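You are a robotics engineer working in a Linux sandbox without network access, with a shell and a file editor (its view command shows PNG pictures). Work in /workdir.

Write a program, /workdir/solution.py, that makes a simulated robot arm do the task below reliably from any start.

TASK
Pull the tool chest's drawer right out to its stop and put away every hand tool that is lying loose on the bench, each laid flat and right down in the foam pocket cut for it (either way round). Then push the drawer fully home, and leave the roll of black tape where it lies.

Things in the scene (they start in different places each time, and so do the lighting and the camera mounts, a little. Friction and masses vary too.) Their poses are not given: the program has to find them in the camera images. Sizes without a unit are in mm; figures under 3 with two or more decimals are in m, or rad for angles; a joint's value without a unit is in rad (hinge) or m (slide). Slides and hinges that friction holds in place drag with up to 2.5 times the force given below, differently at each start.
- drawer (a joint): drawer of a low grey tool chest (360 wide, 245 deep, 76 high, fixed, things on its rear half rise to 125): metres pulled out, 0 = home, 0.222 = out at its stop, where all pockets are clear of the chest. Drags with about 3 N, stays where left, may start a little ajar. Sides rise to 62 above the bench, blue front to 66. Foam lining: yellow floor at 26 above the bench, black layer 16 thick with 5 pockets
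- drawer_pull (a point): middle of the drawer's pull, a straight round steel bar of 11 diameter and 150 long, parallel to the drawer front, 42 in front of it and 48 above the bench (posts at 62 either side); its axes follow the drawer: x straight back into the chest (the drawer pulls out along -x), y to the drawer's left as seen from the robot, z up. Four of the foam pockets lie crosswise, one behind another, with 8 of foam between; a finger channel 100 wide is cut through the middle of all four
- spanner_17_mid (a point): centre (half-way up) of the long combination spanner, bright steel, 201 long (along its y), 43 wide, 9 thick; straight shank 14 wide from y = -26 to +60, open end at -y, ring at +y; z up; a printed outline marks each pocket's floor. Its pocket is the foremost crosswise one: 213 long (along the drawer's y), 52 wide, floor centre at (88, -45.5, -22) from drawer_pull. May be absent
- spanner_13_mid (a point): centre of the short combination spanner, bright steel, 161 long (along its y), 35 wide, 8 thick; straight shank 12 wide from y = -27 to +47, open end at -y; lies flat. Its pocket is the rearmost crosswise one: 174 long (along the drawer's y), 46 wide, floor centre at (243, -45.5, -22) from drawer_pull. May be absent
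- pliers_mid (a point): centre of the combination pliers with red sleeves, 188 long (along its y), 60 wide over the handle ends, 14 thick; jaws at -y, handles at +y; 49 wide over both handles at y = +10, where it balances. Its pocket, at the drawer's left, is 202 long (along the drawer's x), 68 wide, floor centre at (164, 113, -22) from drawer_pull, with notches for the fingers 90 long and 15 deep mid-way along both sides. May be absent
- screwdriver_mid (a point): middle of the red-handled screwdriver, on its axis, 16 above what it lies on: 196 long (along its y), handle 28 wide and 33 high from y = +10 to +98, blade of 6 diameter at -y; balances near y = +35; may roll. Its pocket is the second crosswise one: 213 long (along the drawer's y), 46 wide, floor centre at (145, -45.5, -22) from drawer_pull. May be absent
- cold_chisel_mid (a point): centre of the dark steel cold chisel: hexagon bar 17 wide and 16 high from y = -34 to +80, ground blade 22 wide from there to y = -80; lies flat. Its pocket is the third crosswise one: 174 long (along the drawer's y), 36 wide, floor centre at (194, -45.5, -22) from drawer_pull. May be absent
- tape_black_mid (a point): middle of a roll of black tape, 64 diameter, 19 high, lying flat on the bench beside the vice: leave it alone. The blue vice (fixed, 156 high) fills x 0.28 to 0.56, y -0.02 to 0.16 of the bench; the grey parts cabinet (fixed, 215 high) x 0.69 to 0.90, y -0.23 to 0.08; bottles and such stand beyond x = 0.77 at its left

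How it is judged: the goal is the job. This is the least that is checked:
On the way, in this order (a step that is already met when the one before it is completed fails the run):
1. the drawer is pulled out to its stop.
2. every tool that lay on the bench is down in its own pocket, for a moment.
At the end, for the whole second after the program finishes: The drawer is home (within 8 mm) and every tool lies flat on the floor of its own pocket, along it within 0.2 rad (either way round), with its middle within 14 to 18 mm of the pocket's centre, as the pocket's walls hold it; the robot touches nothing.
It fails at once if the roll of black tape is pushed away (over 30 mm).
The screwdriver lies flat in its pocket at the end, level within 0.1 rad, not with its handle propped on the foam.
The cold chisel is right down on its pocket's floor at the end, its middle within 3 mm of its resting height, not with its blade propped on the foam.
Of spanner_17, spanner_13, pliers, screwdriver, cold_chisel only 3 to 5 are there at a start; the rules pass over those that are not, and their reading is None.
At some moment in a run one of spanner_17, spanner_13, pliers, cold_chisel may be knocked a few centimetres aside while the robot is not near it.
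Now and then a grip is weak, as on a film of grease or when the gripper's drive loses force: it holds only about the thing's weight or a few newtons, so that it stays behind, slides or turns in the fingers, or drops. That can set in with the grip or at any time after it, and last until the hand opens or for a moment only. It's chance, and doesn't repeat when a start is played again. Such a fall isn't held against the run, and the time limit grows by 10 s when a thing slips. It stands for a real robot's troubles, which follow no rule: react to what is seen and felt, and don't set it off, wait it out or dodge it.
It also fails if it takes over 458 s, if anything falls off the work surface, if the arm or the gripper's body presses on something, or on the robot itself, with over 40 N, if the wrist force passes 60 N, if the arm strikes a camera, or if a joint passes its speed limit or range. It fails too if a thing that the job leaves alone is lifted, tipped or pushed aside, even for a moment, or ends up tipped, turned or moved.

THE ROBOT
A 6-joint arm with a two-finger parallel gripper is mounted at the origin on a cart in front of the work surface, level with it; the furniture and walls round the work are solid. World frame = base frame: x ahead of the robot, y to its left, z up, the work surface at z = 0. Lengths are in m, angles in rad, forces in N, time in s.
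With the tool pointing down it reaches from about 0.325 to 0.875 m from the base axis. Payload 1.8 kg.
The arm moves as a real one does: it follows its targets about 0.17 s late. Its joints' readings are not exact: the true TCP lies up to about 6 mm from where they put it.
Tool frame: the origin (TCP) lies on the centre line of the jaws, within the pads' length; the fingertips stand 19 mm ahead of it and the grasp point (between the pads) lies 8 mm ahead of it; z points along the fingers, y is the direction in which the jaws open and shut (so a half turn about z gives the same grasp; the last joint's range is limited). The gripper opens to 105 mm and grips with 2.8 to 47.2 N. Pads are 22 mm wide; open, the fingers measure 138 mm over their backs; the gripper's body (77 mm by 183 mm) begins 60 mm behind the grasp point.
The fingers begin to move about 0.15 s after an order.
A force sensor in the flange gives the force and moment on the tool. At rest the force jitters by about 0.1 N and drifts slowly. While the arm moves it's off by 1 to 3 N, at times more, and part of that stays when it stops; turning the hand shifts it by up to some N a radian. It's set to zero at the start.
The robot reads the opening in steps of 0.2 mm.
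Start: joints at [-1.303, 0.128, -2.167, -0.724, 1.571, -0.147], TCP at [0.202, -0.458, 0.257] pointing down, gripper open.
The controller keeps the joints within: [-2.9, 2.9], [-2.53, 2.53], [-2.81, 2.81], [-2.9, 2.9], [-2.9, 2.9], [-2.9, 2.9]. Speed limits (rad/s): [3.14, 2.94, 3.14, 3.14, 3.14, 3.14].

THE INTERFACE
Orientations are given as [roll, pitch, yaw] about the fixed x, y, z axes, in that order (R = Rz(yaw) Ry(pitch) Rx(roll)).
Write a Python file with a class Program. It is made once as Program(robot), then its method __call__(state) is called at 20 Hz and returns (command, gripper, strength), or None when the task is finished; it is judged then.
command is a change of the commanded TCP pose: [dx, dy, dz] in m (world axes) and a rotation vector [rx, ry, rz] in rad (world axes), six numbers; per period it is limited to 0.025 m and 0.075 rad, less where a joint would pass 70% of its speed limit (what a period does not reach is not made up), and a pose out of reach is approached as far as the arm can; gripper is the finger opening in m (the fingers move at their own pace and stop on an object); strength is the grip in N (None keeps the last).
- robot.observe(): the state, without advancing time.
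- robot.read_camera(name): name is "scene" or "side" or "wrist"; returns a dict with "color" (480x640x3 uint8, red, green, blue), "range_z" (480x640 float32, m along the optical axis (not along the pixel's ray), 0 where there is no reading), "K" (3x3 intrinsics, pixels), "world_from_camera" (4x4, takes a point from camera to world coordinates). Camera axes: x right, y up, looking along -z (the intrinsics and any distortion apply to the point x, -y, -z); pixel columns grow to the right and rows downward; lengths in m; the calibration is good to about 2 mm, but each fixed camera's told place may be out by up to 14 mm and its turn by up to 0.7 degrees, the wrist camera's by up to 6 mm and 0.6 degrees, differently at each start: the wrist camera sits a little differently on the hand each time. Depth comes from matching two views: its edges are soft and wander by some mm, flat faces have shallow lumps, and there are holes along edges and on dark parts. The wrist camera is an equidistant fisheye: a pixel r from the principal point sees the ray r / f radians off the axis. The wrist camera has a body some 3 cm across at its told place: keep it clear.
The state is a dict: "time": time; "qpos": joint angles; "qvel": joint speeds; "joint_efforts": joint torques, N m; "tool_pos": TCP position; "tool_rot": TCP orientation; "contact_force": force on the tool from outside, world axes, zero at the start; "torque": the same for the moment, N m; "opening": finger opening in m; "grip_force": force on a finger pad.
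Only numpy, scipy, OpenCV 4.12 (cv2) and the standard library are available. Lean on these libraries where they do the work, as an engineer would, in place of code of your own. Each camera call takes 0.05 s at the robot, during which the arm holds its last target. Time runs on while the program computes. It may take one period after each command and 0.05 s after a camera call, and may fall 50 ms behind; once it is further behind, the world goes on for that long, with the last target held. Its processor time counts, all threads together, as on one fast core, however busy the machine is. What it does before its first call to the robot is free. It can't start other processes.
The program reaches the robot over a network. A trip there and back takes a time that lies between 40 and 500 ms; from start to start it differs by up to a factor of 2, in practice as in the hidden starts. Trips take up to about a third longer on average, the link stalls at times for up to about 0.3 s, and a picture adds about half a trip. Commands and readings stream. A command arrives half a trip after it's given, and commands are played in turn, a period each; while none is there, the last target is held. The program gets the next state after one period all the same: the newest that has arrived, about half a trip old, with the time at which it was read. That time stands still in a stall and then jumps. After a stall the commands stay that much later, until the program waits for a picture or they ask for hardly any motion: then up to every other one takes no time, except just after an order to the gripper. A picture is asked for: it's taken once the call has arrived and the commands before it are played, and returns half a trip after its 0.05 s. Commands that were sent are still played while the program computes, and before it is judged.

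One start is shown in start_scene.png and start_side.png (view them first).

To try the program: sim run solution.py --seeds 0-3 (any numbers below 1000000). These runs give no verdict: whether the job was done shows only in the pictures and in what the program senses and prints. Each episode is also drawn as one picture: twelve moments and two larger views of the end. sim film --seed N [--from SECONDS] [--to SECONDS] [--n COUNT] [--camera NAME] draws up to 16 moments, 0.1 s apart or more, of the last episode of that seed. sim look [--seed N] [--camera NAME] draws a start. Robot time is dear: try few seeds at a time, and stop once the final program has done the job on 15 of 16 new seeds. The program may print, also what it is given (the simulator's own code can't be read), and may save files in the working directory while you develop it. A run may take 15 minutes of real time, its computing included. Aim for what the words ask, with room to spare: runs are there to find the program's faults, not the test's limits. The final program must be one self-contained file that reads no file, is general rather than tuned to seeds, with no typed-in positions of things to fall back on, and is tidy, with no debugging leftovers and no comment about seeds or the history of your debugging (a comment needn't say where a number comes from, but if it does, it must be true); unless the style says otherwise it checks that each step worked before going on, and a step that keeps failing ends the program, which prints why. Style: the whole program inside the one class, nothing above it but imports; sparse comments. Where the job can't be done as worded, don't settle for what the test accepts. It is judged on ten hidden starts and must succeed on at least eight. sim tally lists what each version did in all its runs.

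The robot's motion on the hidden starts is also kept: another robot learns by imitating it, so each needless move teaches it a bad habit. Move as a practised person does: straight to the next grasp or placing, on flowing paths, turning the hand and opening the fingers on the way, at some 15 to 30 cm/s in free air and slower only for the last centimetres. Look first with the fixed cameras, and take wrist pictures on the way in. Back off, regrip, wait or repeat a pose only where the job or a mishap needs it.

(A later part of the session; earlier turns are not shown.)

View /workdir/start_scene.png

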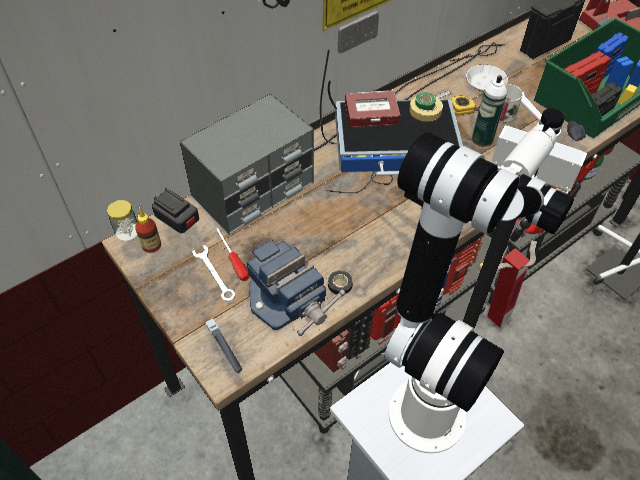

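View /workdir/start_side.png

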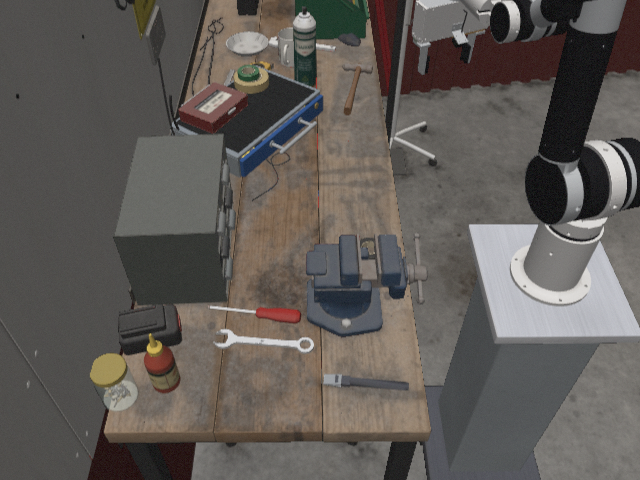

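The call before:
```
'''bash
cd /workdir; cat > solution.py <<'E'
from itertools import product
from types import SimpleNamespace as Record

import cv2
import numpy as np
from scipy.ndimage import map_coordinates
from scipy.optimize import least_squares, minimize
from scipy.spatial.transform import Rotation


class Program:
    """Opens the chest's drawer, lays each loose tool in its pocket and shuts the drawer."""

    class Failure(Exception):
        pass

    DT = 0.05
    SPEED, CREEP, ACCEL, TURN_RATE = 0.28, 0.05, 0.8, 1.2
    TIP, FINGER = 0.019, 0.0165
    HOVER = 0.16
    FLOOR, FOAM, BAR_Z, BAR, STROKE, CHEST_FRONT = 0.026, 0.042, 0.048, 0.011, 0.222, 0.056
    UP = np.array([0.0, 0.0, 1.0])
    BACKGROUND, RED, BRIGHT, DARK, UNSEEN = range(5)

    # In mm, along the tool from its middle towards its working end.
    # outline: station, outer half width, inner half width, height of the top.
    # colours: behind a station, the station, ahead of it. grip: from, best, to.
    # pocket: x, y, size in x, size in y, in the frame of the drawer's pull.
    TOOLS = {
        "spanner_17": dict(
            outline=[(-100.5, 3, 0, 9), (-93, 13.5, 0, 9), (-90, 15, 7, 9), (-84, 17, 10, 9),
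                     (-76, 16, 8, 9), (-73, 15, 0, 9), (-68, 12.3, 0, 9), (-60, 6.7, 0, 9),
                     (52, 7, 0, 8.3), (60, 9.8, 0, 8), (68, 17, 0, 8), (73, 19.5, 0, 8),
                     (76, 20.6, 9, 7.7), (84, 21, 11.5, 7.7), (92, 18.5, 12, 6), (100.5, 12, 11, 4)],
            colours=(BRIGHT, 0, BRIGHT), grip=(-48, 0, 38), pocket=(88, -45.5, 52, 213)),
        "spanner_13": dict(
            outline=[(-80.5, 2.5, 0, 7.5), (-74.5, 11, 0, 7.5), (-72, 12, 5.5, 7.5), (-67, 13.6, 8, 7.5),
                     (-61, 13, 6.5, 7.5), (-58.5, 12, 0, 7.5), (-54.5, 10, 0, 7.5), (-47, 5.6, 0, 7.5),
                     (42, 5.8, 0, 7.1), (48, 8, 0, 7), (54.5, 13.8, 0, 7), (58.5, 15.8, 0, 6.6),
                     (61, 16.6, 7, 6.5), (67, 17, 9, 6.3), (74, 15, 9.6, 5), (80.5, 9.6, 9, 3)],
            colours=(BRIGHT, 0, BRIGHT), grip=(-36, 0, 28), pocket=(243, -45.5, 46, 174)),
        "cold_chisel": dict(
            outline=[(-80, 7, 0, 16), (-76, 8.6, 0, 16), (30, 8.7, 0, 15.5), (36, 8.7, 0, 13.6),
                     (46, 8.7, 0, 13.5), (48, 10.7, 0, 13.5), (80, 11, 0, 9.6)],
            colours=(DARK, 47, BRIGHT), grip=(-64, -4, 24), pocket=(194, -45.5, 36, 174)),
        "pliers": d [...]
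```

View /workdir/m1.png

```text
0 t 0.28 drawer [ 0.5398 -0.4102  0.    ] -0.657
    spanner_13 [0.662 0.274 0.   ] 0.0 0.82
    cold_chisel [0.422 0.28  0.   ] 0.0 0.77
    screwdriver [ 0.602 -0.074  0.   ] 0.09 0.76
    pliers [0.632 0.1   0.   ] 0.0 0.65
    best false screwdriver [ 0.488 -0.086  0.   ] 0.60945153
1 t 0.26 drawer [ 0.5443 -0.4129  0.    ] -0.7
    spanner_13 [ 0.602 -0.086  0.   ] 0.0 0.83
    screwdriver [0.662 0.268 0.   ] 0.0 0.82
    pliers [0.644 0.172 0.   ] 0.0 0.75
    spanner_17 [0.428 0.274 0.   ] 0.0 0.73
    best false screwdriver [0.542 0.286 0.   ] 0.5490504
2 t 0.24 drawer [ 0.545  -0.4204  0.    ] -0.611
    spanner_17 [0.416 0.262 0.   ] -0.09 0.79
    screwdriver [0.65  0.088 0.   ] -0.09 0.76
    spanner_13 [ 0.596 -0.086  0.   ] 0.09 0.75
    pliers [0.644 0.16  0.   ] -0.09 0.67
    best false screwdriver [0.548 0.118 0.   ] 0.5799994
3 t 0.28 drawer [ 0.5386 -0.4121  0.    ] -0.704
    spanner_13 [0.65  0.088 0.   ] 0.09 0.84
    cold_chisel [0.662 0.25  0.   ] 0.0 0.82
    pliers [ 0.59  -0.098  0.   ] 0.0 0.68
    spanner_17 [0.404 0.274 0.   ] -0.09 0.57
    best false pliers [ 0.488 -0.104  0.   ] 0.42946443
4 t 0.26 drawer [ 0.5217 -0.3982  0.    ] -0.686
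    spanner_13 [ 0.578 -0.086  0.   ] 0.09 0.85
    cold_chisel [0.656 0.262 0.   ] 0.0 0.83
    screwdriver [0.614 0.19  0.   ] -0.09 0.76
    pliers [0.422 0.28  0.   ] -0.09 0.72
    best false screwdriver [0.512 0.202 0.   ] 0.5562223
5 t 0.23 drawer [ 0.5528 -0.4165  0.    ] -0.66
    pliers [0.422 0.262 0.   ] 0.0 0.79
    spanner_13 [0.656 0.184 0.   ] 0.09 0.78
    spanner_17 [0.626 0.088 0.   ] 0.17 0.54
    best false pliers [0.32  0.256 0.   ] 0.42205024
6 t 0.26 drawer [ 0.5589 -0.4267  0.    ] -0.671
    spanner_17 [ 0.584 -0.086  0.   ] 0.0 0.84
    cold_chisel [0.638 0.1   0.   ] 0.0 0.75
    pliers [0.662 0.262 0.   ] 0.09 0.72
    best false pliers [0.56  0.256 0.   ] 0.46685624
7 t 0.24 drawer [ 0.5571 -0.3905  0.    ] -0.647
    spanner_13 [0.626 0.106 0.   ] 0.0 0.89
    screwdriver [0.668 0.268 0.   ] -0.09 0.77
    pliers [ 0.578 -0.098  0.   ] 0.0 0.72
    best false screwdriver [0.554 0.28  0.   ] 0.5869528
```

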